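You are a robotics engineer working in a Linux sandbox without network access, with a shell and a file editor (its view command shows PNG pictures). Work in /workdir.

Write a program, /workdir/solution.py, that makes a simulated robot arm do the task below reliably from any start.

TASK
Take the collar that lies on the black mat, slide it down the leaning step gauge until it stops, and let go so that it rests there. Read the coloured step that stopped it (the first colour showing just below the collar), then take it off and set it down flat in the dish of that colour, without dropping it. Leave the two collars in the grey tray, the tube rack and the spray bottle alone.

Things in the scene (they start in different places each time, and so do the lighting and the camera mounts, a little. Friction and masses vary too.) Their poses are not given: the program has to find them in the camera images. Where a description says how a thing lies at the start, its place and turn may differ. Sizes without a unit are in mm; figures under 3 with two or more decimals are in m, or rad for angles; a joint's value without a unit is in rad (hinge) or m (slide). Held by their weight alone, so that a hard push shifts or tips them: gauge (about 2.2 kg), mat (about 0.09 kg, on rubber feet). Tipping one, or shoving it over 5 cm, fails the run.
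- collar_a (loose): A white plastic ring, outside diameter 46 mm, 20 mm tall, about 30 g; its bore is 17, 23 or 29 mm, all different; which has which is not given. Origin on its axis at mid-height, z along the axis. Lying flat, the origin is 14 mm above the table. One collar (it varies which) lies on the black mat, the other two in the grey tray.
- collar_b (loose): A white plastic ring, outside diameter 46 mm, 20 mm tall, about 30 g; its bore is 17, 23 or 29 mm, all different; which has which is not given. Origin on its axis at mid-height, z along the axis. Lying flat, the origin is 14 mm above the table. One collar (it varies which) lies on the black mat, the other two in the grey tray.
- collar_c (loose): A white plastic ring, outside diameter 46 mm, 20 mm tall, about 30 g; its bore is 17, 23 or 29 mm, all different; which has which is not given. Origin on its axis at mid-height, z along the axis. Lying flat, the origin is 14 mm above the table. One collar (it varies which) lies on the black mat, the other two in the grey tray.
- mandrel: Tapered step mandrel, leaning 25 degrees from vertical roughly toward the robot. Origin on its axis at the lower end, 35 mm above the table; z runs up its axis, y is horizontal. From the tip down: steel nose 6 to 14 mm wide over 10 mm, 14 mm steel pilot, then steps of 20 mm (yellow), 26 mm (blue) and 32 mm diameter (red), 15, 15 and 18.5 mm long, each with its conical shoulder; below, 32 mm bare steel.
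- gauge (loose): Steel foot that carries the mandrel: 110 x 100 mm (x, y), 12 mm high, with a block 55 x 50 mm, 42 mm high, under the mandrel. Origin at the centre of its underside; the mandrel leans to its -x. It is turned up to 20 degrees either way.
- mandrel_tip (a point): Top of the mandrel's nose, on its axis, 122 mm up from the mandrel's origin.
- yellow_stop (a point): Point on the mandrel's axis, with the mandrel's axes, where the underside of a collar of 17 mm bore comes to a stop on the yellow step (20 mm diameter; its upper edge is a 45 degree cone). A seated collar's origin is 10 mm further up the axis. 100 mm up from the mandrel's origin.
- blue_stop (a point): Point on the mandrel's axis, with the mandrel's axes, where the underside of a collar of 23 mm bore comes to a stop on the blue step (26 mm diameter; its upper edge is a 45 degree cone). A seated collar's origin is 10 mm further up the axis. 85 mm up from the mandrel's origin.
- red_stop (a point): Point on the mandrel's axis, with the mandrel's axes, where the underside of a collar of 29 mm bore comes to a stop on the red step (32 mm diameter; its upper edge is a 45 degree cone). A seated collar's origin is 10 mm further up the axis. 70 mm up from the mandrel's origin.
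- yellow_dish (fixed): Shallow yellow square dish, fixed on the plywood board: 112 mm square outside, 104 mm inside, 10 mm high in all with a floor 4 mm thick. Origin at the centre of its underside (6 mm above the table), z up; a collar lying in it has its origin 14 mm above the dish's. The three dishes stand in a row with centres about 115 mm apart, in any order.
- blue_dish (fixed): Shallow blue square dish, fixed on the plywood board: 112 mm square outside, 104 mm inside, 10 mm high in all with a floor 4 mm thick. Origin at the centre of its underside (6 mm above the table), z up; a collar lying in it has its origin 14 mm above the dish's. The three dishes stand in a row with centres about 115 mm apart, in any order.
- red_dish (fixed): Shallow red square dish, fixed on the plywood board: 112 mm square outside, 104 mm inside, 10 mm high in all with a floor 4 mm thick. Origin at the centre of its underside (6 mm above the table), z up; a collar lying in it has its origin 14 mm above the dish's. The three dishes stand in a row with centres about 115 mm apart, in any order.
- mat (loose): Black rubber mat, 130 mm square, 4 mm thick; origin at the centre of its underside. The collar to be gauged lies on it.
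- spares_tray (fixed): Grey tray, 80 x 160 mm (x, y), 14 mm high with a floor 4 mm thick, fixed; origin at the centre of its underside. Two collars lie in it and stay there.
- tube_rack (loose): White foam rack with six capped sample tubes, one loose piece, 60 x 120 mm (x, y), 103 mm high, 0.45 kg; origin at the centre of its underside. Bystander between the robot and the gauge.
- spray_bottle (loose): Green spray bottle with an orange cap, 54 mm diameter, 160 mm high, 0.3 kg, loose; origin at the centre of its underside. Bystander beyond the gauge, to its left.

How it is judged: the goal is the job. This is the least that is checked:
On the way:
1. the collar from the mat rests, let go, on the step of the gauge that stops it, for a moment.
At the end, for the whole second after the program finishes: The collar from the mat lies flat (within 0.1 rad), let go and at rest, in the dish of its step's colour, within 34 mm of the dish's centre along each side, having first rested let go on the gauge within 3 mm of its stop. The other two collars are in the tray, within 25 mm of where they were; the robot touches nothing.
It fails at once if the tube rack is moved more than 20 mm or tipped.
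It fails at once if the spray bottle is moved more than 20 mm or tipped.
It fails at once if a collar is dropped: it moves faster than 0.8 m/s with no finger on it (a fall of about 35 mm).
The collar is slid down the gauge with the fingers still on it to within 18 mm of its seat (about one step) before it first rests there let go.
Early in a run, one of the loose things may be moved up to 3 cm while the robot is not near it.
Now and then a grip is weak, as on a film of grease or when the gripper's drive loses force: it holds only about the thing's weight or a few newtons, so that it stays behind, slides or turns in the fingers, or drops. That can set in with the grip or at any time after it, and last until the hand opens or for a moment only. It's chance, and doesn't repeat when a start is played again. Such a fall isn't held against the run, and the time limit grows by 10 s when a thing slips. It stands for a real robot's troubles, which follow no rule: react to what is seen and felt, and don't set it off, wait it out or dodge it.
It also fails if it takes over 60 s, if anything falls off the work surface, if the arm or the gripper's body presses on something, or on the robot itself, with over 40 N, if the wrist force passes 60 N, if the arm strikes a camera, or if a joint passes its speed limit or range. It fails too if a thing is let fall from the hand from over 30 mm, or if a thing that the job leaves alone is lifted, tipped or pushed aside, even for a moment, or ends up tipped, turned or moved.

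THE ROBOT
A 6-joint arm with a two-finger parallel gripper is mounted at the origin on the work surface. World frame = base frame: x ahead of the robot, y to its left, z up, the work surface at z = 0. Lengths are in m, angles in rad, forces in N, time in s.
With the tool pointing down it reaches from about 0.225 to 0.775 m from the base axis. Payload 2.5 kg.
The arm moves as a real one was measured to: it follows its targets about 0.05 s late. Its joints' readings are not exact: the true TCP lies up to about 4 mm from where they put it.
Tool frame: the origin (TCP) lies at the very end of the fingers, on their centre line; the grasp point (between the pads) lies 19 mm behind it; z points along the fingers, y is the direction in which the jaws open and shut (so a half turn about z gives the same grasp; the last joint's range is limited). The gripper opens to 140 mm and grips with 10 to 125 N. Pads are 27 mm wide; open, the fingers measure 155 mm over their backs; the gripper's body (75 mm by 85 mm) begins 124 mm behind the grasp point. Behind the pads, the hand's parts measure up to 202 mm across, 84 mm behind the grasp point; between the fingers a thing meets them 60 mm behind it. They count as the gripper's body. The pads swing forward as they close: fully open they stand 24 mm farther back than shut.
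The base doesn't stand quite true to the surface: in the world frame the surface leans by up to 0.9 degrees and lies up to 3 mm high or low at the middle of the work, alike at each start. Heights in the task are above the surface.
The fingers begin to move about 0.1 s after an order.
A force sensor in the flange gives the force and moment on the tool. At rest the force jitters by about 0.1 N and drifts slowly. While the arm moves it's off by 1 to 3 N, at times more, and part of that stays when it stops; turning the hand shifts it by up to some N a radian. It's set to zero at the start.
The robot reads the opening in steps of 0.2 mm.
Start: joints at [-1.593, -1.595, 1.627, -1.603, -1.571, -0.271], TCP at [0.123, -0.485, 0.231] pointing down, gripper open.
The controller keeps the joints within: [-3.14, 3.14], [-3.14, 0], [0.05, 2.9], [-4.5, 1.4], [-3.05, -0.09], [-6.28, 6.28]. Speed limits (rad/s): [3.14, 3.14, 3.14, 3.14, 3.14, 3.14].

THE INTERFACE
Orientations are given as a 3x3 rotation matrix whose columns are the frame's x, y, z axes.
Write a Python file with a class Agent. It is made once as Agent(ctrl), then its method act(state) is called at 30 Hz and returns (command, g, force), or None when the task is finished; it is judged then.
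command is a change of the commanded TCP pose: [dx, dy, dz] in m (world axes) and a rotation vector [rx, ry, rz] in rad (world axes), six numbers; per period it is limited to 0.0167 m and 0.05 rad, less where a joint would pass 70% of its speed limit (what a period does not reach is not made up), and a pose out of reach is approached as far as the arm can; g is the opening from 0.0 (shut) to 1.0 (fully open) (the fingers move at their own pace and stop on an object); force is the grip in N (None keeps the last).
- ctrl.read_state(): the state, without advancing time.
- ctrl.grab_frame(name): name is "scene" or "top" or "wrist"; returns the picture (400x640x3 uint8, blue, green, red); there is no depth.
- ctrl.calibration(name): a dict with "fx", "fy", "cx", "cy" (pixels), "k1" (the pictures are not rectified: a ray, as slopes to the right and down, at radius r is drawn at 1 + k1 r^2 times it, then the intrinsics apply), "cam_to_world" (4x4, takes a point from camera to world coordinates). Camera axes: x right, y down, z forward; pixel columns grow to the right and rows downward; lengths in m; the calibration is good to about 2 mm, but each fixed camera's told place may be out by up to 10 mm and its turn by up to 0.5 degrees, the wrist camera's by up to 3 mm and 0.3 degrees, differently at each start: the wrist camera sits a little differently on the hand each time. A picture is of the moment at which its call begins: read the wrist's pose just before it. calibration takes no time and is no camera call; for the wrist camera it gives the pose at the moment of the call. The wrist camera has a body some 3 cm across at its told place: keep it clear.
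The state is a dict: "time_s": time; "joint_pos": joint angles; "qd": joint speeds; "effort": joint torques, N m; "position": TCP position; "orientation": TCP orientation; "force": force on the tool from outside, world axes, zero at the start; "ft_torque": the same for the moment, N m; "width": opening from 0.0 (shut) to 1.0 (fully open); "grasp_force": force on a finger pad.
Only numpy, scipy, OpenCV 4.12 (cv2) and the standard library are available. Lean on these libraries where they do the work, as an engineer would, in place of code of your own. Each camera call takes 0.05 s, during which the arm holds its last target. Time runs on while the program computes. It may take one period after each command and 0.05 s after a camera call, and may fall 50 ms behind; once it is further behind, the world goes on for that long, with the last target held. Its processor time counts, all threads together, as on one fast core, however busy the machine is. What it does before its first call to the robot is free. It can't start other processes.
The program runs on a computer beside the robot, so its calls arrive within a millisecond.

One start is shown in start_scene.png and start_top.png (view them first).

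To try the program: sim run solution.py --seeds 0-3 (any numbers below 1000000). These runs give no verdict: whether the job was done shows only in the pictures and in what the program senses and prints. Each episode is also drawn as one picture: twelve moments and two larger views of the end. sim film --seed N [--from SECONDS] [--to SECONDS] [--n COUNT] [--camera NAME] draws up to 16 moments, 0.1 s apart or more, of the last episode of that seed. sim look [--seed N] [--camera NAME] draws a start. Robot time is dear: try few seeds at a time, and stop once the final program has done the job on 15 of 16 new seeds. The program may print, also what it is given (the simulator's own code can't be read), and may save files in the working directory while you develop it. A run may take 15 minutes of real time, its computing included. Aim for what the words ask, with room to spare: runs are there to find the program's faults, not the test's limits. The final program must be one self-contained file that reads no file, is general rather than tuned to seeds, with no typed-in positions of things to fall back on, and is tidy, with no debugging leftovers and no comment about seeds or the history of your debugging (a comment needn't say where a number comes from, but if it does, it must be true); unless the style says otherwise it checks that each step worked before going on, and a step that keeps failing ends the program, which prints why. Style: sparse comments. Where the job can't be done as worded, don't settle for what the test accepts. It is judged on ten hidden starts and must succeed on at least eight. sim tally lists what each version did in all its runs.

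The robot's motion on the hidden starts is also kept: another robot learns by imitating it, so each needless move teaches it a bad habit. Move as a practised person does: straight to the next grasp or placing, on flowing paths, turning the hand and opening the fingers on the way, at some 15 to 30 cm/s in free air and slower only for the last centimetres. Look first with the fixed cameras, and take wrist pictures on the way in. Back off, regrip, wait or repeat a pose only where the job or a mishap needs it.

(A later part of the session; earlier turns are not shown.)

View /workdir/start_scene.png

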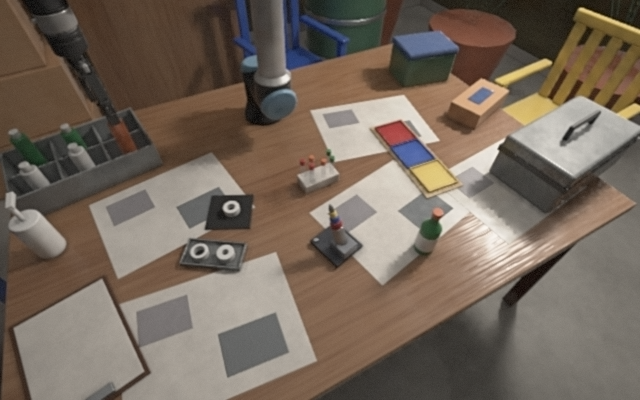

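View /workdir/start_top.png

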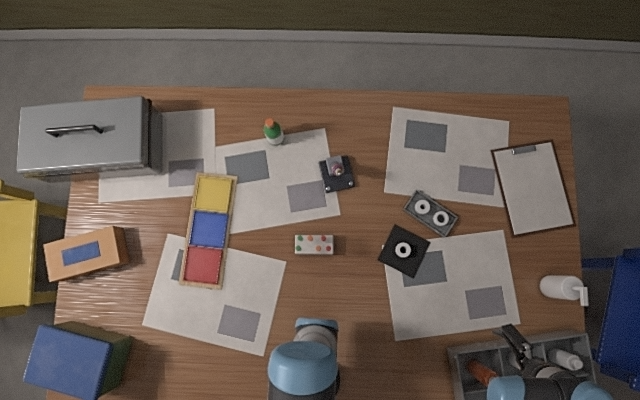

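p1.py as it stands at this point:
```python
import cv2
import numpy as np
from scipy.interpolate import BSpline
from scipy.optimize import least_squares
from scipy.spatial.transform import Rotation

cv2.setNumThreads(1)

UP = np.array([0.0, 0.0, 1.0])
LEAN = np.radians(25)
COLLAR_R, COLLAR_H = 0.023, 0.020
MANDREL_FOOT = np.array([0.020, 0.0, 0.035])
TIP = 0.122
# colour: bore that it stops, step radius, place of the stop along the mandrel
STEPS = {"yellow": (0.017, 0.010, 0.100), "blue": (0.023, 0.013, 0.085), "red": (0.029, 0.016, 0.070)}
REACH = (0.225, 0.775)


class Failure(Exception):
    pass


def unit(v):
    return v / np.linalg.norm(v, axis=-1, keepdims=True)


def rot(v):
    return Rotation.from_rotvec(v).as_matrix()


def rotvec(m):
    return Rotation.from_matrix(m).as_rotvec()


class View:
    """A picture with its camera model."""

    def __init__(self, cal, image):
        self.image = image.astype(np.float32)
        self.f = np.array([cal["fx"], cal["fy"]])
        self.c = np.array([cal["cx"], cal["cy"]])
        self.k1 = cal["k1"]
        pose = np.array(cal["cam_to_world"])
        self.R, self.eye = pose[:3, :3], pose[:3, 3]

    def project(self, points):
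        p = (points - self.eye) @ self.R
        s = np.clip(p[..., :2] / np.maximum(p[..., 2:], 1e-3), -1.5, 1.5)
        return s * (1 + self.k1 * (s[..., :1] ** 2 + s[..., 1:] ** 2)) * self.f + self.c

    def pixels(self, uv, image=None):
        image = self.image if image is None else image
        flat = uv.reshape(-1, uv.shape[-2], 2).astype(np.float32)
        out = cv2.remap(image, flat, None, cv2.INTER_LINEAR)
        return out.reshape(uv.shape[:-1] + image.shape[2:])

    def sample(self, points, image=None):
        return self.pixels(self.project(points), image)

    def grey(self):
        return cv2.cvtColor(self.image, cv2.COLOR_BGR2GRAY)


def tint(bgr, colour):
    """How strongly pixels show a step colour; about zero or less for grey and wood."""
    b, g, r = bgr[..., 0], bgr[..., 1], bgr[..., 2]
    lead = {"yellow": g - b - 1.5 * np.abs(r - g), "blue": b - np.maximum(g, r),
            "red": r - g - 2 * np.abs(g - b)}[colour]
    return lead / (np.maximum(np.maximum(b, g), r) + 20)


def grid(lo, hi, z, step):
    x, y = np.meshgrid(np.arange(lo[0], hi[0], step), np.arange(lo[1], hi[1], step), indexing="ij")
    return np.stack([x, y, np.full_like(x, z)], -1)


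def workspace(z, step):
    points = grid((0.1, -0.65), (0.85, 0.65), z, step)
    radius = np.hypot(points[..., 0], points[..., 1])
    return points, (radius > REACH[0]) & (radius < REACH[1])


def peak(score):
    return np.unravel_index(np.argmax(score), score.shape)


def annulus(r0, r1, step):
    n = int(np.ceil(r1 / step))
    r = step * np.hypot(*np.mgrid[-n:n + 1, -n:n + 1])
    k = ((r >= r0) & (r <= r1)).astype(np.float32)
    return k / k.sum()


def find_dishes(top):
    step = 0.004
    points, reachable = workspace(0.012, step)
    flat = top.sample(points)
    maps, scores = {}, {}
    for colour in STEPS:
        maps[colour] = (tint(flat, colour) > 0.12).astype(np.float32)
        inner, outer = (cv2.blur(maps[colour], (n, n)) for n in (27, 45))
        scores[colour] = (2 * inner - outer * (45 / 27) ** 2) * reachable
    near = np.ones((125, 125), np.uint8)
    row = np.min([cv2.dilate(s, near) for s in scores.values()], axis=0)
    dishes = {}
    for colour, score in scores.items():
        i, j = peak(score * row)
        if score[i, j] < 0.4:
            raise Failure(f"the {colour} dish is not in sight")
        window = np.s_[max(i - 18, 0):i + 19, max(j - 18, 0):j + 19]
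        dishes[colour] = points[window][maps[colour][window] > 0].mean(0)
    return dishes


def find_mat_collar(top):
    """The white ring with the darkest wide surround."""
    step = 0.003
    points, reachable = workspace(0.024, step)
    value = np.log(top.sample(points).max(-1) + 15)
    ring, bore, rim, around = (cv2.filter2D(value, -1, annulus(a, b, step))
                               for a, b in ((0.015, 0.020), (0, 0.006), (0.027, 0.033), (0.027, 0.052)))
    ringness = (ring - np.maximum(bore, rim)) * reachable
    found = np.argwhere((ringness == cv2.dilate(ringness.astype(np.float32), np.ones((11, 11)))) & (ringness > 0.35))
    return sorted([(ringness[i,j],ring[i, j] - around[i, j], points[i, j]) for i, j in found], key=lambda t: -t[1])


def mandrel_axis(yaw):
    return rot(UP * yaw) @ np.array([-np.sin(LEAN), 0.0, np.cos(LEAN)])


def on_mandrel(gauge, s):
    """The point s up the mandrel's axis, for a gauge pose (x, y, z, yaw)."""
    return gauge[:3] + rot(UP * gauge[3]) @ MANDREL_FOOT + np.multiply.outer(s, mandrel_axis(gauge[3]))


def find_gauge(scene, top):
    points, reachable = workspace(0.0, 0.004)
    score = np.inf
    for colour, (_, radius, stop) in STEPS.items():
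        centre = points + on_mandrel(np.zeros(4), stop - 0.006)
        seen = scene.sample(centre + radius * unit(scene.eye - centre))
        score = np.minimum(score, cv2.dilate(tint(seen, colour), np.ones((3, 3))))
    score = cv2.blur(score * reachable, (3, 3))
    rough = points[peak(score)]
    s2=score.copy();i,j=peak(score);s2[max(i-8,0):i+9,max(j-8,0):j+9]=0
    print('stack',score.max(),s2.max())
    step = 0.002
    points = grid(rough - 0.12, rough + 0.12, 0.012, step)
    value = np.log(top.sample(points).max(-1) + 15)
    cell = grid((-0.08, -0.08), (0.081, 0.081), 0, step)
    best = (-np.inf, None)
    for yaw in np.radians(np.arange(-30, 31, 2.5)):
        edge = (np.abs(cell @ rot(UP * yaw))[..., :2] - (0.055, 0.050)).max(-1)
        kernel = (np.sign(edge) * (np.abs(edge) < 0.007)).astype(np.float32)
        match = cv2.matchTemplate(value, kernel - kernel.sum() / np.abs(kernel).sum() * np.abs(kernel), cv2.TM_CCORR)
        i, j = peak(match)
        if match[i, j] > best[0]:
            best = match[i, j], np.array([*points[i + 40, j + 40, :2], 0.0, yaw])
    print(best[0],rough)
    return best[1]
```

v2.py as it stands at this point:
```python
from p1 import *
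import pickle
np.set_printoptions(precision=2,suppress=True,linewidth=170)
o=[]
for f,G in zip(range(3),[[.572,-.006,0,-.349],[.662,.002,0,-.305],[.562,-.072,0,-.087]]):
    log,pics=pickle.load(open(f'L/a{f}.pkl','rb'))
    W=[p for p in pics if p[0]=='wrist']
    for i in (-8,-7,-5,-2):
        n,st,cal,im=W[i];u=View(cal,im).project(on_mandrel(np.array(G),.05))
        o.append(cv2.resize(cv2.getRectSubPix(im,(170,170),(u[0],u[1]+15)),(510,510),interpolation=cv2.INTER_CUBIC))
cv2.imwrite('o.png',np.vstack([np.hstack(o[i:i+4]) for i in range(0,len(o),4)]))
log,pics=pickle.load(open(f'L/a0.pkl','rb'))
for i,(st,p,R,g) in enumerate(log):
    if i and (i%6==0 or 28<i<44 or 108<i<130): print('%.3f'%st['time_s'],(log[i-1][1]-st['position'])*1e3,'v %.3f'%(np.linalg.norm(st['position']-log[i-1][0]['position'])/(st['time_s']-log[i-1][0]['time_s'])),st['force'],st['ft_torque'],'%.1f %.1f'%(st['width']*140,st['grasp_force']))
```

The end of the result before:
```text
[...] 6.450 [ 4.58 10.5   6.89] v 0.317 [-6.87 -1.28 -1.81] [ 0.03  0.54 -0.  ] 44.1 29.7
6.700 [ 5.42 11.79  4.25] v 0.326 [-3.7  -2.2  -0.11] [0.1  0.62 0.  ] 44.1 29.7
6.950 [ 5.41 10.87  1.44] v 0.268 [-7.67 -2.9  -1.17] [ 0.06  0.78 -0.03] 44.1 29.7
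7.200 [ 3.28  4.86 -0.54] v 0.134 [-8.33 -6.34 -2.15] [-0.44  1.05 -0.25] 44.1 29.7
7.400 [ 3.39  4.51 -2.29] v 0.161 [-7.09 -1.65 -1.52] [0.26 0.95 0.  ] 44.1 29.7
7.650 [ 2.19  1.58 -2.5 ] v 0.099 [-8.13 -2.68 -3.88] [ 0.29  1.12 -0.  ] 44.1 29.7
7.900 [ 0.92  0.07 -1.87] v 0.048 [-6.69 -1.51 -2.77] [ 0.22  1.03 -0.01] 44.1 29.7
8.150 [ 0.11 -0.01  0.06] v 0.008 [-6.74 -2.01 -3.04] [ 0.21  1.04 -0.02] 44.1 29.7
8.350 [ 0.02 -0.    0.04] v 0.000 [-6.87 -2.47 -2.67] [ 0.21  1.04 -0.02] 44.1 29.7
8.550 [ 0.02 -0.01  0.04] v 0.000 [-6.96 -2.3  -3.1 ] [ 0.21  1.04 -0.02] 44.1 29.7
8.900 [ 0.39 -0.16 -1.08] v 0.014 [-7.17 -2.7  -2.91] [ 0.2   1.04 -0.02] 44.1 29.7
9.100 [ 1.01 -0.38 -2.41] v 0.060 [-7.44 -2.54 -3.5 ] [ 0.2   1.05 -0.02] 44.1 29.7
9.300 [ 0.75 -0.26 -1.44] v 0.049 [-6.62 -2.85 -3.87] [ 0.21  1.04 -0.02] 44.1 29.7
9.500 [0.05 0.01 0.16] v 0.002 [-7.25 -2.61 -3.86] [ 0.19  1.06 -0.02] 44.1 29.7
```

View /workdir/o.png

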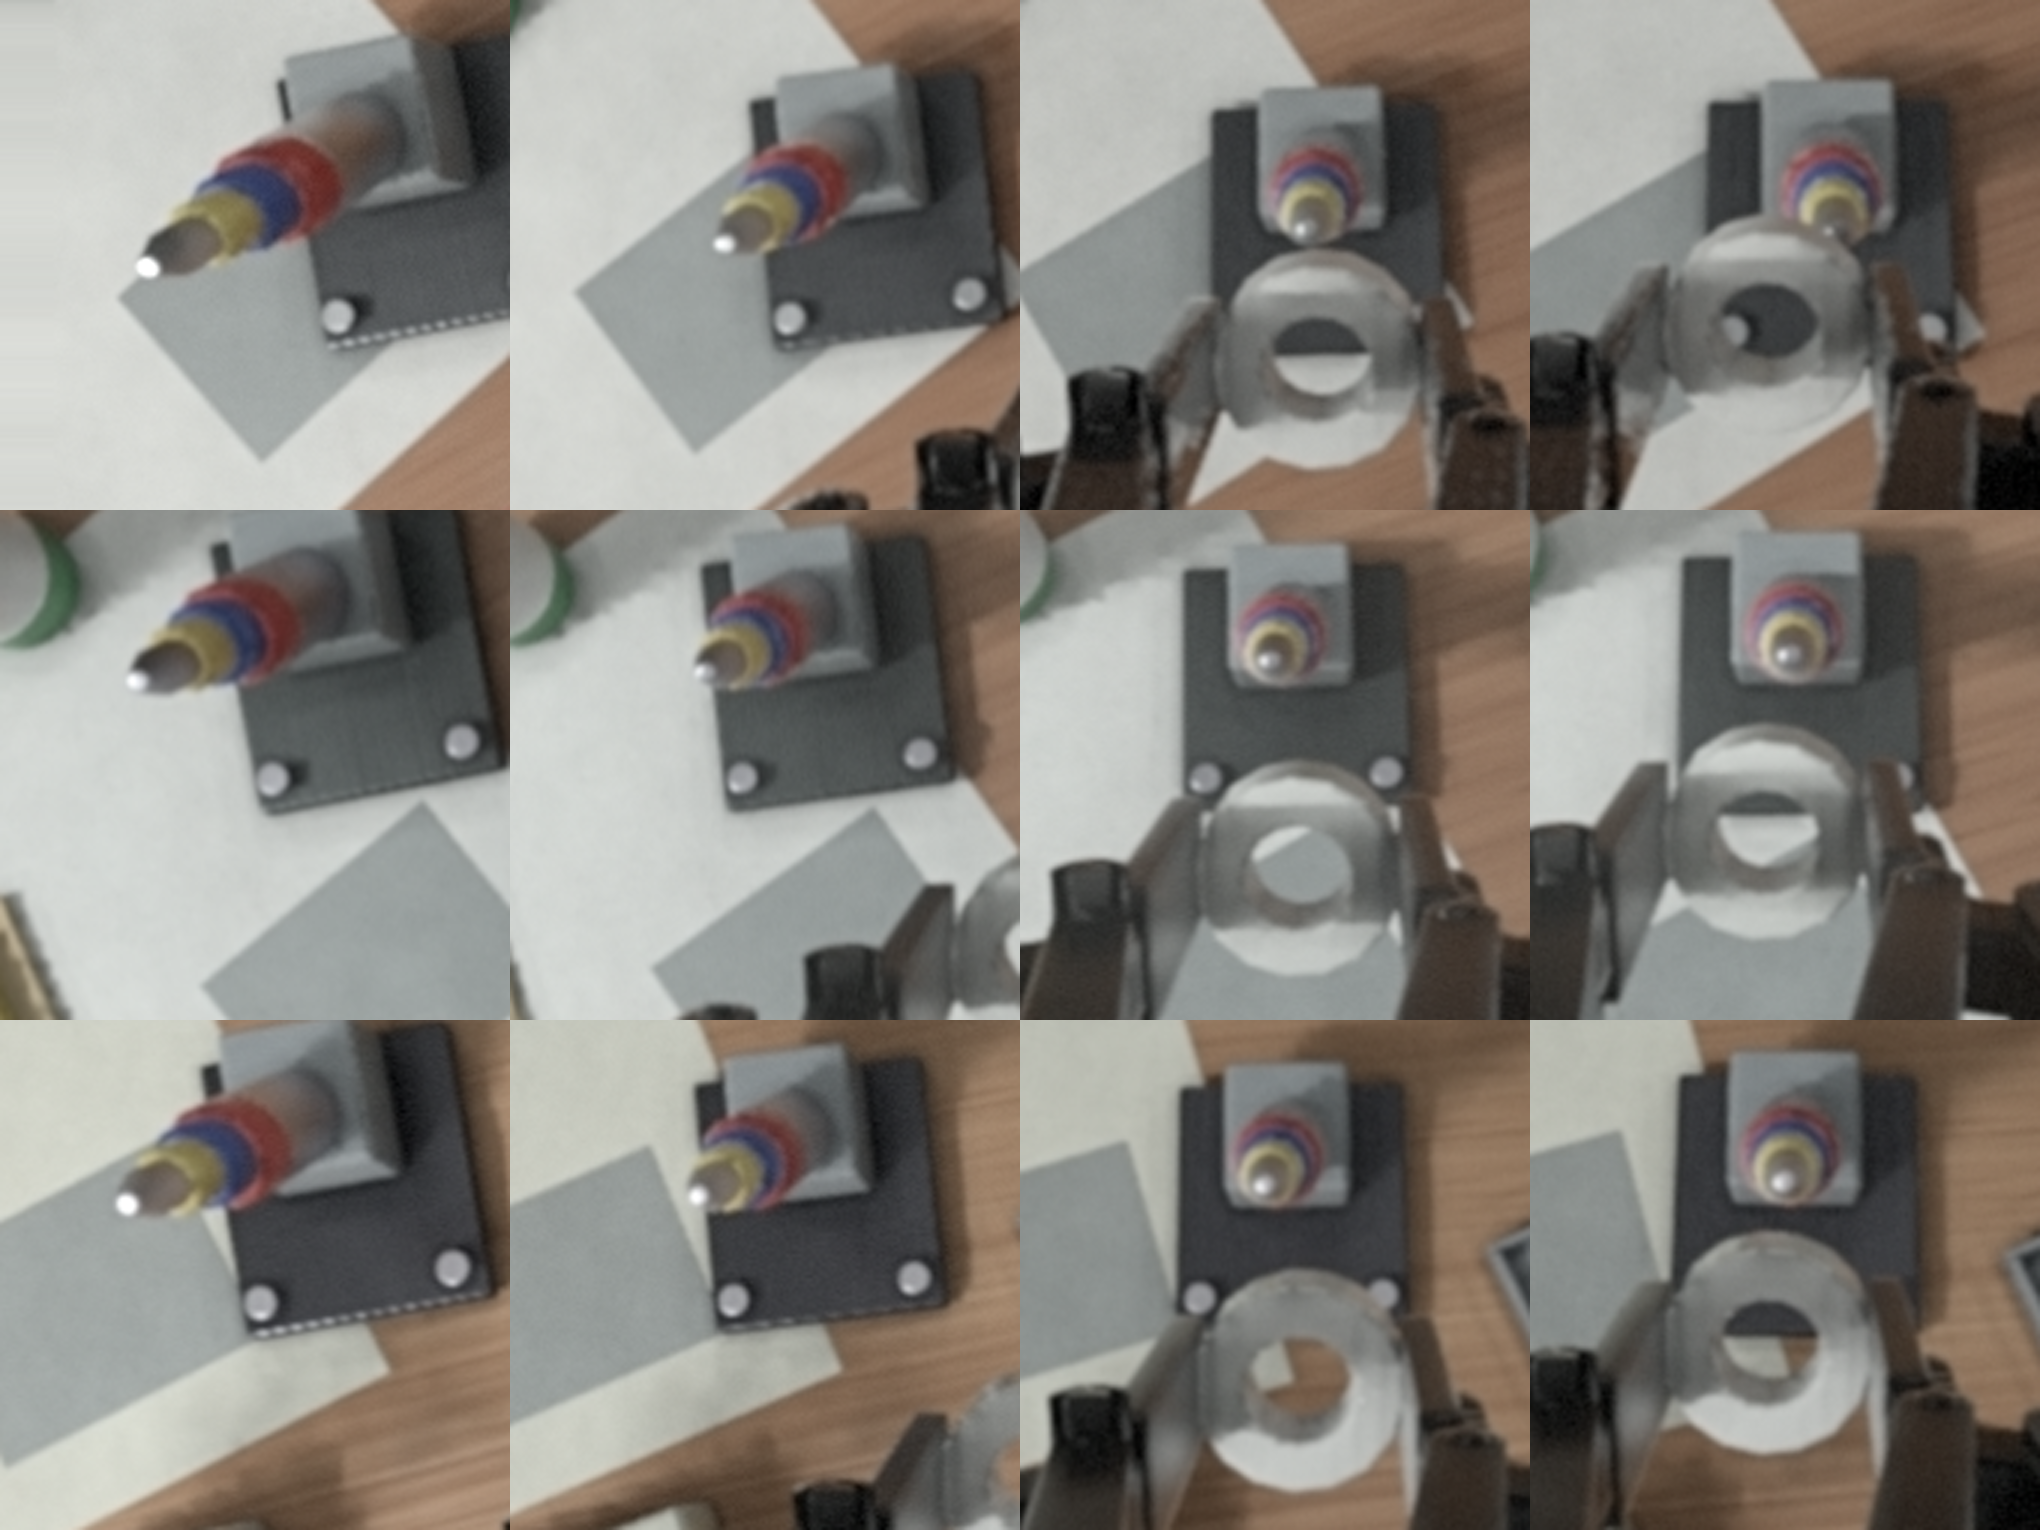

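```bash
cd /workdir; cat > vis.py <<'E'
"""Gauge the collar from the mat on the leaning step mandrel and sort it into the dish of that colour."""
from collections import deque
from typing import NamedTuple

import cv2
import numpy as np
from scipy.interpolate import BPoly
from scipy.spatial.transform import Rotation

cv2.setNumThreads(1)

DT = 1 / 30
UP = np.array([0.0, 0.0, 1.0])
REACH = (0.225, 0.775)
MAX_OPENING = 0.140

COLLAR_R, COLLAR_H = 0.023, 0.020
MAT_H, DISH_FLOOR, DISH_RIM = 0.004, 0.010, 0.016
DISH_HALF = np.array([0.056, 0.056])
PLATE_HALF, PLATE_H = np.array([0.055, 0.050]), 0.012
LEAN = np.radians(25)
MANDREL_FOOT = np.array([0.020, 0.0, 0.035])
MANDREL_AXIS = np.array([-np.sin(LEAN), 0.0, np.cos(LEAN)])
TIP = 0.122


class Step(NamedTuple):
    bore: float
    radius: float
    stop: float
    lower_end: float


STEPS = {"yellow": Step(0.017, 0.010, 0.100, 0.0865),
         "blue": Step(0.023, 0.013, 0.085, 0.0715),
         "red": Step(0.029, 0.016, 0.070, 0.053)}


class Failure(Exception):
    """The job cannot go on."""


# Geometry

def unit(v):
    return v / np.linalg.norm(v, axis=-1, keepdims=True)


def rot(v):
    return Rotation.from_rotvec(v).as_matrix()


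def rotvec(m):
    return Rotation.from_matrix(m).as_rotvec()


def heading(R):
    return np.arctan2(R[1, 0], R[0, 0])


class Pose(NamedTuple):
    p: np.ndarray
    R: np.ndarray

    def at(self, local):
        return self.p + local @ self.R.T

    def local(self, point):
        return (point - self.p) @ self.R

    def times(self, other):
        return Pose(self.at(other.p), self.R @ other.R)

    def inverse(self):
        return Pose(-self.p @ self.R, self.R.T)

    def moved(self, change):
        return Pose(self.p + change[:3], rot(change[3:6]) @ self.R)

    def minus(self, other):
        return np.r_[self.p - other.p, rotvec(self.R @ other.R.T)]


def on_mandrel(gauge, s):
    """The frame s up the mandrel's axis, z along it."""
    return gauge.times(Pose(MANDREL_FOOT + s * MANDREL_AXIS, rot([0, -LEAN, 0])))


def grid(lo, hi, z, step):
    x, y = np.meshgrid(np.arange(lo[0], hi[0], step), np.arange(lo[1], hi[1], step), indexing="ij")
    return np.stack([x, y, np.full_like(x, z)], -1)


def workspace(z, step):
    points = grid((0.1, -0.65), (0.85, 0.65), z, step)
    radius = np.hypot(points[..., 0], points[..., 1])
    return points, (radius > REACH[0]) & (radius < REACH[1])


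# Pictures

class View:
    """A picture with its camera model."""

    def __init__(self, cal, image):
        self.image = image.astype(np.float32)
        self.f = np.array([cal["fx"], cal["fy"]])
        self.c = np.array([cal["cx"], cal["cy"]])
        self.k1 = cal["k1"]
        pose = np.array(cal["cam_to_world"])
        self.R, self.eye = pose[:3, :3], pose[:3, 3]

    def project(self, points):
        p = (points - self.eye) @ self.R
        s = np.clip(p[..., :2] / np.maximum(p[..., 2:], 1e-3), -1.5, 1.5)
        return s * (1 + self.k1 * (s[..., :1] ** 2 + s[..., 1:] ** 2)) * self.f + self.c

    def pixels(self, uv):
        rows = uv.reshape(-1, uv.shape[-2], 2).astype(np.float32)
        out = cv2.remap(self.image, rows, None, cv2.INTER_CUBIC, borderMode=cv2.BORDER_REPLICATE)
        return np.maximum(out, 0).reshape(uv.shape[:-1] + (3,))

    def sample(self, points):
        return self.pixels(self.project(points))

    def shows(self, points, margin=5):
        uv = self.project(points)
        return np.all((uv > margin) & (uv < np.array(self.image.shape[1::-1]) - margin), -1)


def tint(bgr, colour):
    """How strongly pixels show a colour; about zero or less for grey and wood."""
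    b, g, r = bgr[..., 0], bgr[..., 1], bgr[..., 2]
    if colour == "yellow":
        lead = g - b - 1.5 * np.abs(r - g)
    elif colour == "red":
        lead = r - g - 2 * np.abs(g - b)
    elif colour == "blue":
        lead = b - np.maximum(g, r)
    else:
        lead = g - np.maximum(b, r)
    return lead / (np.maximum(np.maximum(b, g), r) + 20)


def brightness(bgr):
    return np.log(np.maximum(np.maximum(bgr[..., 0], bgr[..., 1]), bgr[..., 2]) + 15)


def peak(score):
    return np.unravel_index(np.argmax(score), score.shape)


def annulus(r0, r1, step):
    n = int(np.ceil(r1 / step))
    r = step * np.hypot(*np.mgrid[-n:n + 1, -n:n + 1])
    kernel = ((r >= r0) & (r <= r1)).astype(np.float32)
    return kernel / kernel.sum()


# Outlines: points and outward directions, in a thing's own frame, of the edges seen from `eye`

def circle(radius, z, count=48):
    angle = np.linspace(0, 2 * np.pi, count, endpoint=False)
    out = np.stack([np.cos(angle), np.sin(angle), 0 * angle], -1)
    return radius * out + z * UP, out


def cylinder_outline(eye, radius, z0, z1):
    points, out = circle(radius, 0)
    facing = out @ eye > radius
    return points + np.where(facing, z0, z1)[:, None] * UP, out, np.cross(UP, out)


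def box_outline(half, z0, z1):
    def outline(eye):
        parts = []
        for out in np.array([[1.0, 0, 0], [-1, 0, 0], [0, 1, 0], [0, -1, 0]]):
            along = np.cross(UP, out)
            middle = np.r_[out[:2] * half, 0]
            middle[2] = z0 if (eye - middle) @ out > 0 else z1
            points = middle + np.linspace(-0.9, 0.9, 24)[:, None] * np.r_[along[:2] * half, 0]
            parts.append((points, np.tile(out, (24, 1)), np.tile(along, (24, 1))))
        return [np.concatenate(p) for p in zip(*parts)]
    return outline
E
cat > vis2.py <<'E'
from vis import *
def cyl(eye, radius, z0, z1):
    points, out = circle(radius, 0)
    facing = out @ eye > radius
    return points + np.where(facing, z0, z1)[:, None] * UP, np.cross(UP, out)
def box_edges(half, z0, z1, contrast):
    def edges(eye):
        parts = []
        for out in np.array([[1.0, 0, 0], [-1, 0, 0], [0, 1, 0], [0, -1, 0]]):
            along = np.cross(UP, out)
            middle = np.r_[out[:2] * half, 0]
            middle[2] = z0 if (eye - middle) @ out > 0 else z1
            points = middle + np.linspace(-0.9, 0.9, 24)[:, None] * np.r_[along[:2] * half, 0]
            parts.append((points, np.tile(along, (24, 1)), contrast))
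        return parts
    return edges

def any_contrast(profile):
    return np.linalg.norm(np.gradient(np.log(profile + 30), axis=1), axis=-1)
def darker_inside(profile):
    return np.gradient(brightness(profile), axis=1)
def colour_inside(inner, outer=None):
    def contrast(profile):
        level = np.maximum(tint(profile, inner), 0) if inner else 0
        if outer:
            level = level - np.maximum(tint(profile, outer), 0)
        return -np.gradient(level, axis=1)
    return contrast
def mandrel_edges(eye):
    parts = [(*cyl(eye, 0.007, 0.1015, 0.112), colour_inside(None, "yellow"))]
    for (colour, step), below in zip(STEPS.items(), ("blue", "red", None)):
        parts.append((*cyl(eye, step.radius, step.lower_end, step.stop - 0.0015), colour_inside(colour, below)))
    return parts
def collar_edges(bore):
    def edges(eye):
        near = np.sign(eye[2]) * COLLAR_H / 2
        rim, out = circle(COLLAR_R, near)
        hole = circle(bore / 2, near)[0]
        along = np.cross(UP, out)
        far_rim, far_hole = rim - 2 * near * UP, hole - 2 * near * UP
        wall = out @ unit(eye) > 0.15
        through = far_hole + (eye - far_hole) * 2 * near / (eye[2] + near)
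        open_ = np.hypot(through[:, 0], through[:, 1]) < bore / 2 - 0.002
        parts = [(rim, along), (hole, -along), (far_rim[wall], along[wall]), (far_hole[open_], -along[open_])]
        return [(*part, any_contrast) for part in parts if len(part[0])]
    return edges

class Fit(NamedTuple):
    pose: Pose
    cov: np.ndarray
    support: float

def fit_edges(view, edges, prior, cov, start=None, reaches=(5, 3, 2), swell=0.1, hidden=None, dbg=None):
    pose = start or prior
    stiffness = np.zeros((7, 7))
    stiffness[:6, :6], stiffness[6, 6] = np.linalg.inv(cov), swell ** -2
    for reach in reaches:
        parts = edges(pose.local(view.eye))
        points = pose.at(np.concatenate([p[0] for p in parts]))
        uv = view.project(points)
        tangent = unit(view.project(points + 1e-4 * np.concatenate([p[1] for p in parts]) @ pose.R.T) - uv)
        normal = tangent[:, ::-1] * (-1, 1)
        t = np.arange(-reach - 1, reach + 1.1, 0.5)
        profiles = view.pixels(uv[:, None] + t[:, None] * normal[:, None])
        split = np.split(profiles, np.cumsum([len(p[0]) for p in parts])[:-1])
        strength = np.concatenate([p[2](s) for p, s in zip(parts, split)])
        k = 2 + np.argmax((strength * (1 - 0.4 * (t / reach) ** 2))[:, 2:-2], 1)
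        a, b, c = (strength[np.arange(len(k)), k + i] for i in (-1, 0, 1))
        offset = t[k] + 0.5 * np.clip((c - a) / np.maximum(2 * (2 * b - a - c), 1e-6), -1, 1)
        seen = view.shows(points)
        if hidden: seen &= ~hidden(points)
        trust = np.clip(b / 0.04, 0, 1) ** 2 * seen
        slope = np.stack([((view.project(points + 1e-4 * e) - uv) * normal).sum(1) for e in np.eye(3)], 1) * 1e4
        J = np.c_[slope, np.cross(points - pose.p, slope), np.ones(len(k))]
        pull = stiffness @ np.r_[prior.minus(pose), 0]
        weight = trust
        for _ in range(4):
            H = J.T @ (J * weight[:, None]) + stiffness
            change = np.linalg.solve(H, J.T @ (weight * offset) + pull)
            miss = offset - J @ change
            weight = trust / (1 + (miss / (0.3 * reach)) ** 2)
        pose = pose.moved(change)
    if dbg is not None: dbg.append((uv,uv+offset[:,None]*normal,weight,change[6],b))
    support = (seen & (b > 0.015) & (np.abs(miss) < 0.8)).sum() / max(seen.sum(), 0.4 * len(seen))
    return Fit(pose, np.linalg.inv(H)[:6, :6], support)
def spread(*s): return np.diag(np.square(s))
def match_plate(view, near, radius, yaws):
    step = 0.0025
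    points = grid(near - radius - 0.08, near + radius + 0.08, PLATE_H, step)
    value = brightness(view.sample(points))
    cell = grid((-0.08, -0.08), (0.081, 0.081), 0, step)
    best, pose = -np.inf, None
    for yaw in yaws:
        R = rot(UP * yaw)
        edge = (np.abs(cell @ R[:, :2]) - PLATE_HALF).max(-1)
        inside, outside = (edge < 0) & (edge > -0.008), (edge > 0) & (edge < 0.008)
        kernel = outside / outside.sum() - inside / inside.sum()
        match = cv2.matchTemplate(value, kernel.astype(np.float32), cv2.TM_CCORR)
        i, j = peak(match)
        if match[i, j] > best:
            best, pose = match[i, j], Pose(points[i + 32, j + 32] * (1, 1, 0), R)
    return pose, best
def draw(view,d,c,size=110,Z=4):
    u=view.project(c);x0,y0=(u-size/2).round()
    im=cv2.warpAffine(view.image,np.array([[Z,0,-x0*Z],[0,Z,-y0*Z]],float),(size*Z,size*Z),flags=cv2.INTER_CUBIC).clip(0,255).astype('u1')
    for uv,m,w,_,_ in d:
        for a,b,ww in zip(uv,m,w):
            cv2.circle(im,tuple(((a-(x0,y0))*Z).round().astype(int)),1,(0,255,0) if ww>.4 else (255,0,255),-1)
    return im
E
cat > t2.py <<'E'
from vis2 import *
import pickle,time
np.set_printoptions(precision=2,suppress=True,linewidth=170)
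o=[]
for f,G,C in zip(range(3),[[.572,-.006,0,-.349],[.662,.002,0,-.305],[.562,-.072,0,-.087]],[[.37,-.277],[.491,-.186],[.429,-.283]]):
    log,pics=pickle.load(open(f'L/a{f}.pkl','rb'))
    W=[p for p in pics if p[0]=='wrist']
    for i,(n,st,cal,im) in enumerate(W):
        v=View(cal,im);tool=Pose(st['position'],st['orientation'])
        if 5<=i<=11:
            d=[]
            fs=[fit_edges(v,collar_edges(s.bore),Pose(np.r_[C,.014],np.eye(3)),spread(.01,.01,.02,.01,.01,.001),dbg=d) for s in STEPS.values()]
            k=np.argmax([x.support for x in fs]);F=fs[k];bore=list(STEPS.values())[k].bore
            print(f,i,'mat',F.pose.p*1e3,np.array([x.support for x in fs]),np.sqrt(np.diag(F.cov))[:3]*1e3,d[k][3]); held=tool.inverse().times(F.pose)
            if i==10:o.append(draw(v,d[k:k+1],F.pose.p))
        if i>=12:
            d=[];c=np.diag(np.square([.003,.002,.003,.01,.15,.001]));B=np.kron(np.eye(2),tool.R)
            t0=time.time();F=fit_edges(v,collar_edges(bore),tool.times(held),B@c@B.T,dbg=d);h=tool.inverse().times(F.pose)
            print(f,i,'held',h.p*1e3,np.degrees(rotvec(h.R@held.R.T)),round(F.support,2),round(time.time()-t0,3))
            if i==20:o.append(draw(v,d,F.pose.p))
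    g=Pose(np.r_[G[:3]],rot(UP*G[3]));cov=spread(.01,.01,.004,.01,.01,.03);M=None
    for i in range(-8,-1):
        n,st,cal,im=W[i];v=View(cal,im);d=[];t0=time.time()
        g2,sc=match_plate(v,g.p,.045,G[3]+np.radians(np.arange(-10,11,4)))
        P=fit_edges(v,box_edges(PLATE_HALF,0,PLATE_H,darker_inside),g2,spread(.005,.005,.003,.005,.005,.1),swell=1,dbg=d)
        m0=on_mandrel(P.pose,0)
        F=fit_edges(v,mandrel_edges,m0,spread(.01,.01,.002,.002,.002,.002),swell=.5,dbg=d)
        tip=F.pose.at(UP*.1)
        if M is None: M=F
        else: M=fit_edges(v,mandrel_edges,M.pose,M.cov+spread(.0015,.0015,.001,.001,.001,.001),swell=.5)
        print(f,i,round(sc,2),'plate',P.pose.p*1e3,np.degrees(heading(P.pose.R)).round(1),round(P.support,2),'mand-plate',P.pose.local(F.pose.p)*1e3,'tip',tip*1e3,round(F.support,2),round(d[1][3],2),'ekf',M.pose.at(UP*.1)*1e3,round(time.time()-t0,3))
        if i in(-7,-6,-5):o.append(draw(v,d,F.pose.at(UP*.03)))
cv2.imwrite('o.png',np.vstack([np.hstack(o[i:i+5]) for i in range(0,len(o),5)]))
E
python3 t2.py
```

View /workdir/o.png

```text
0 5 mat [ 369.58 -276.34   13.74] [0.66 0.67 0.26] [0.32 0.5  2.51] 0.2113239535942891
0 6 mat [ 369.26 -276.13   12.99] [0.57 0.67 0.29] [0.34 0.37 1.88] 0.20579795043968005
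0 7 mat [ 368.8  -275.83   11.2 ] [0.48 0.71 0.28] [0.32 0.32 1.49] 0.1955732560390641
0 8 mat [ 368.78 -275.85   11.31] [0.5  0.76 0.27] [0.28 0.28 1.23] 0.17880748581570213
0 9 mat [ 368.69 -275.73   10.9 ] [0.44 0.75 0.26] [0.29 0.28 1.25] 0.18563731633305147
0 10 mat [ 368.54 -275.59   11.22] [0.33 0.81 0.31] [0.23 0.25 0.87] 0.13228251731424315
0 11 mat [ 368.4  -276.08   11.05] [0.41 0.8  0.43] [0.24 0.25 0.9 ] 0.1437605204609325
0 12 held [-1.89  0.1  -2.24] [-0.25 -0.5   0.  ] 0.76 0.002
0 13 held [-1.92  0.2  -1.97] [-0.28 -0.91  0.  ] 0.8 0.002
0 14 held [-2.24  0.04 -0.84] [-0.29 -1.87 -0.  ] 0.74 0.002
0 15 held [-2.42 -0.11 -0.28] [-0.24 -2.45 -0.  ] 0.73 0.002
0 16 held [-2.73 -0.    0.54] [-0.3 -1.8 -0. ] 0.74 0.002
0 17 held [-2.61 -0.5   0.62] [-0.28 -2.6  -0.  ] 0.68 0.002
0 18 held [-2.61  0.33 -0.03] [ 0.05 -2.21 -0.  ] 0.6 0.002
0 19 held [-2.25  0.4  -0.59] [ 0.16 -0.47  0.  ] 0.67 0.002
0 20 held [-2.35  0.38 -0.57] [ 0.26 -0.97  0.  ] 0.68 0.002
0 21 held [-2.21  0.37 -0.96] [ 0.18 -0.89  0.  ] 0.67 0.003
0 22 held [-2.4   0.44 -0.38] [ 0.08 -1.03  0.  ] 0.73 0.002
0 -8 0.31 plate [573.66 -28.58   0.67] -25.8 0.33 mand-plate [18.75  2.65 33.64] tip [553.62 -15.9  124.93] 0.39 -0.69 ekf [553.62 -15.9  124.93] 0.014
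0 -7 0.34 plate [573.12 -23.92  -0.35] -20.0 0.62 mand-plate [20.99  0.8  34.64] tip [553.52 -15.87 124.94] 0.32 -0.06 ekf [554.43 -15.14 124.26] 0.014
0 -6 0.31 plate [581.05 -31.08  -0.5 ] -8.7 0.45 mand-plate [13.65  7.16 34.74] tip [553.88 -19.64 124.87] 0.28 -0.51 ekf [554.08 -15.2  124.09] 0.014
0 -5 0.3 plate [574.71 -24.42   0.11] -19.2 0.48 mand-plate [19.14  0.4  35.09] tip [553.04 -16.44 125.83] 0.32 -0.03 ekf [553.94 -15.68 124.04] 0.015
0 -4 0.26 plate [579.84 -29.83  -0.23] -7.9 0.34 mand-plate [12.99  7.19 34.88] tip [551.85 -18.6  125.28] 0.26 0.18 ekf [554.17 -15.37 123.99] 0.014
0 -3 0.27 plate [581.2  -30.92  -0.43] -9.5 0.34 mand-plate [21.   -3.47 35.09] tip [559.65 -30.85 125.29] 0.05 0.0 ekf [553.45 -14.72 124.15] 0.014
0 -2 0.28 plate [581.55 -31.33  -0.48] -9.0 0.31 mand-plate [20.36 -3.66 35.03] tip [559.35 -31.5  125.17] 0.06 -0.03 ekf [553.55 -14.77 124.26] 0.013
1 5 mat [ 490.91 -187.67   21.95] [0.68 0.66 0.44] [0.27 0.45 2.47] -0.09710359299189895
1 6 mat [ 489.84 -184.73    8.56] [0.51 0.73 0.46] [0.31 0.37 2.03] 0.2110355398666184
1 7 mat [ 489.45 -184.24    6.94] [0.5  0.79 0.31] [0.3  0.31 1.62] 0.20309715916801324
1 8 mat [ 489.83 -184.63    8.9 ] [0.39 0.78 0.28] [0.25 0.26 1.28] 0.1763524601363177
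1 9 mat [ 489.6  -184.38    7.8 ] [0.41 0.83 0.5 ] [0.24 0.24 1.23] 0.16378216354860706
1 10 mat [ 489.33 -184.08    7.78] [0.57 0.82 0.3 ] [0.23 0.25 0.89] 0.10267339403774466
1 11 mat [ 489.27 -184.3     7.52] [0.4  0.78 0.43] [0.25 0.25 0.94] 0.08662399671436405
1 12 held [-2.5  -0.54  1.79] [-0.31 -0.91  0.  ] 0.79 0.003
1 13 held [-2.33 -0.51  1.39] [-0.26 -1.08  0.  ] 0.78 0.002
1 14 held [-2.46 -0.48  2.03] [-0.23 -1.13 -0.  ] 0.76 0.002
1 15 held [-3.95 -0.88  5.65] [-0.02 -2.27 -0.  ] 0.75 0.002
1 16 held [-4.06 -1.2   5.7 ] [-0.28 -3.61 -0.  ] 0.66 0.002
1 17 held [-3.44 -0.39  4.35] [ 0.18 -3.69  0.  ] 0.83 0.002
1 18 held [-2.65 -0.26  2.45] [ 0.15 -2.56  0.  ] 0.8 0.002
1 19 held [-2.59 -0.26  2.26] [ 0.15 -1.26  0.  ] 0.68 0.003
1 20 held [-2.93 -0.4   3.42] [ 0.11 -0.98  0.  ] 0.67 0.002
1 21 held [-2.72 -0.36  3.03] [ 0.24 -0.57  0.  ] 0.63 0.003
1 22 held [-2.95 -0.41  2.87] [ 0.02 -1.81 -0.  ] 0.64 0.002
1 -8 0.39 plate [689.55 -13.    -0.81] -16.7 0.68 mand-plate [20.73  0.78 34.42] tip [669.24  -6.07 124.26] 0.39 -0.34 ekf [669.24  -6.07 124.26] 0.011
1 -7 0.4 plate [690.59 -12.98  -0.83] -17.0 0.67 mand-plate [19.98  1.25 34.9 ] tip [669.75  -5.3  124.71] 0.34 0.12 ekf [669.97  -5.3  124.01] 0.013
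1 -6 0.42 plate [691.33 -12.61  -0.51] -16.8 0.68 mand-plate [19.74  1.13 34.86] tip [670.2   -5.03 125.  ] 0.29 -0.01 ekf [670.57  -5.04 123.84] 0.013
1 -5 0.28 plate [703.02 -15.59  -0.84] -17.3 0.58 mand-plate [22.12 -0.93 35.03] tip [683.55 -10.56 124.83] 0.05 -0.0 ekf [670.97  -4.93 123.99] 0.014
1 -4 0.29 plate [690.6  -11.32  -0.73] -16.9 0.49 mand-plate [21.6   0.84 35.02] tip [671.17  -4.52 124.94] 0.33 -0.15 ekf [671.44  -4.71 124.04] 0.014
1 -3 0.31 plate [691.44 -11.24  -0.88] -17.1 0.62 mand-plate [20.76  0.65 35.01] tip [671.17  -4.33 124.78] 0.33 -0.13 ekf [671.33  -4.51 124.04] 0.013
1 -2 0.3 plate [691.36 -11.32  -0.84] -17.0 0.56 mand-plate [20.72  0.62 35.08] tip [671.06  -4.44 124.89] 0.35 -0.06 ekf [671.29  -4.57 124.13] 0.013
2 5 mat [ 428.74 -284.05   18.24] [0.67 0.69 0.25] [0.37 0.44 2.46] 0.22132444781716046
2 6 mat [ 428.53 -283.32   15.45] [0.52 0.67 0.22] [0.39 0.33 1.91] 0.21156834042067937
2 7 mat [ 428.51 -283.3    14.9 ] [0.48 0.76 0.29] [0.34 0.24 1.4 ] 0.2102552737184387
2 8 mat [ 428.64 -283.37   15.29] [0.48 0.75 0.3 ] [0.31 0.22 1.19] 0.18396028305110784
2 9 mat [ 428.43 -283.14   14.41] [0.46 0.8  0.31] [0.31 0.22 1.19] 0.19791650052318813
2 10 mat [ 428.31 -282.92   14.04] [0.65 0.81 0.23] [0.27 0.19 0.84] 0.1513321512019516
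2 11 mat [ 428.26 -283.1    13.84] [0.39 0.71 0.36] [0.29 0.2  0.9 ] 0.13739514715448434
2 12 held [-0.6   0.48 -5.07] [-0.38 -0.34 -0.  ] 0.76 0.003
2 13 held [-0.54  0.33 -5.26] [-0.33 -0.56 -0.  ] 0.79 0.002
2 14 held [-0.58  0.2  -5.43] [ 0.14 -1.07  0.  ] 0.71 0.002
2 15 held [-0.7   0.38 -3.98] [-0.1  -1.78 -0.  ] 0.73 0.002
2 16 held [-0.97  0.1  -2.86] [-0.21 -1.37 -0.  ] 0.74 0.002
2 17 held [-1.09  0.33 -2.18] [-0.12 -1.89 -0.  ] 0.61 0.002
2 18 held [-0.66  0.4  -3.45] [-0.16 -2.05 -0.  ] 0.71 0.002
2 19 held [-0.74  0.45 -3.67] [-0.01 -2.35  0.  ] 0.74 0.002
2 20 held [-0.79  0.41 -3.58] [ 0.03 -2.2   0.  ] 0.67 0.002
2 21 held [-0.73  0.42 -3.62] [ 0.05 -2.2   0.  ] 0.72 0.003
2 22 held [-0.82  0.53 -3.07] [-0.14 -1.01 -0.  ] 0.65 0.002
2 -8 0.39 plate [588.16 -76.72  -0.24] -5.0 0.69 mand-plate [21.66  0.34 35.  ] tip [567.7  -74.39 125.39] 0.31 -0.4 ekf [567.7  -74.39 125.39] 0.011
2 -7 0.43 plate [588.33 -77.17  -0.49] -5.4 0.81 mand-plate [21.37  0.79 35.06] tip [567.67 -74.39 125.22] 0.3 0.09 ekf [567.58 -74.54 125.49] 0.014
2 -6 0.46 plate [589.07 -77.4   -0.51] -5.2 0.77 mand-plate [20.81  0.81 35.  ] tip [567.87 -74.65 125.15] 0.31 -0.04 ekf [567.7  -74.61 125.52] 0.014
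2 -5 0.35 plate [610.77 -79.23   0.13] -5.1 0.6 mand-plate [22.9   1.01 35.07] tip [591.54 -76.47 125.82] 0.05 0.01 ekf [567.92 -74.66 125.62] 0.013
2 -4 0.37 plate [589.01 -76.83  -0.66] -5.3 0.66 mand-plate [21.04  0.16 35.2 ] tip [567.95 -74.75 125.18] 0.39 -0.07 ekf [567.68 -74.76 125.89] 0.014
2 -3 0.37 plate [589.49 -77.01  -0.65] -5.0 0.68 mand-plate [20.03  0.49 35.34] tip [567.43 -74.6  125.33] 0.35 0.31 ekf [567.13 -74.62 126.41] 0.013
2 -2 0.37 plate [589.42 -76.92  -0.42] -5.1 0.62 mand-plate [20.27  0.14 35.28] tip [567.54 -74.8  125.5 ] 0.32 0.21 ekf [567.06 -74.71 126.9 ] 0.013
```

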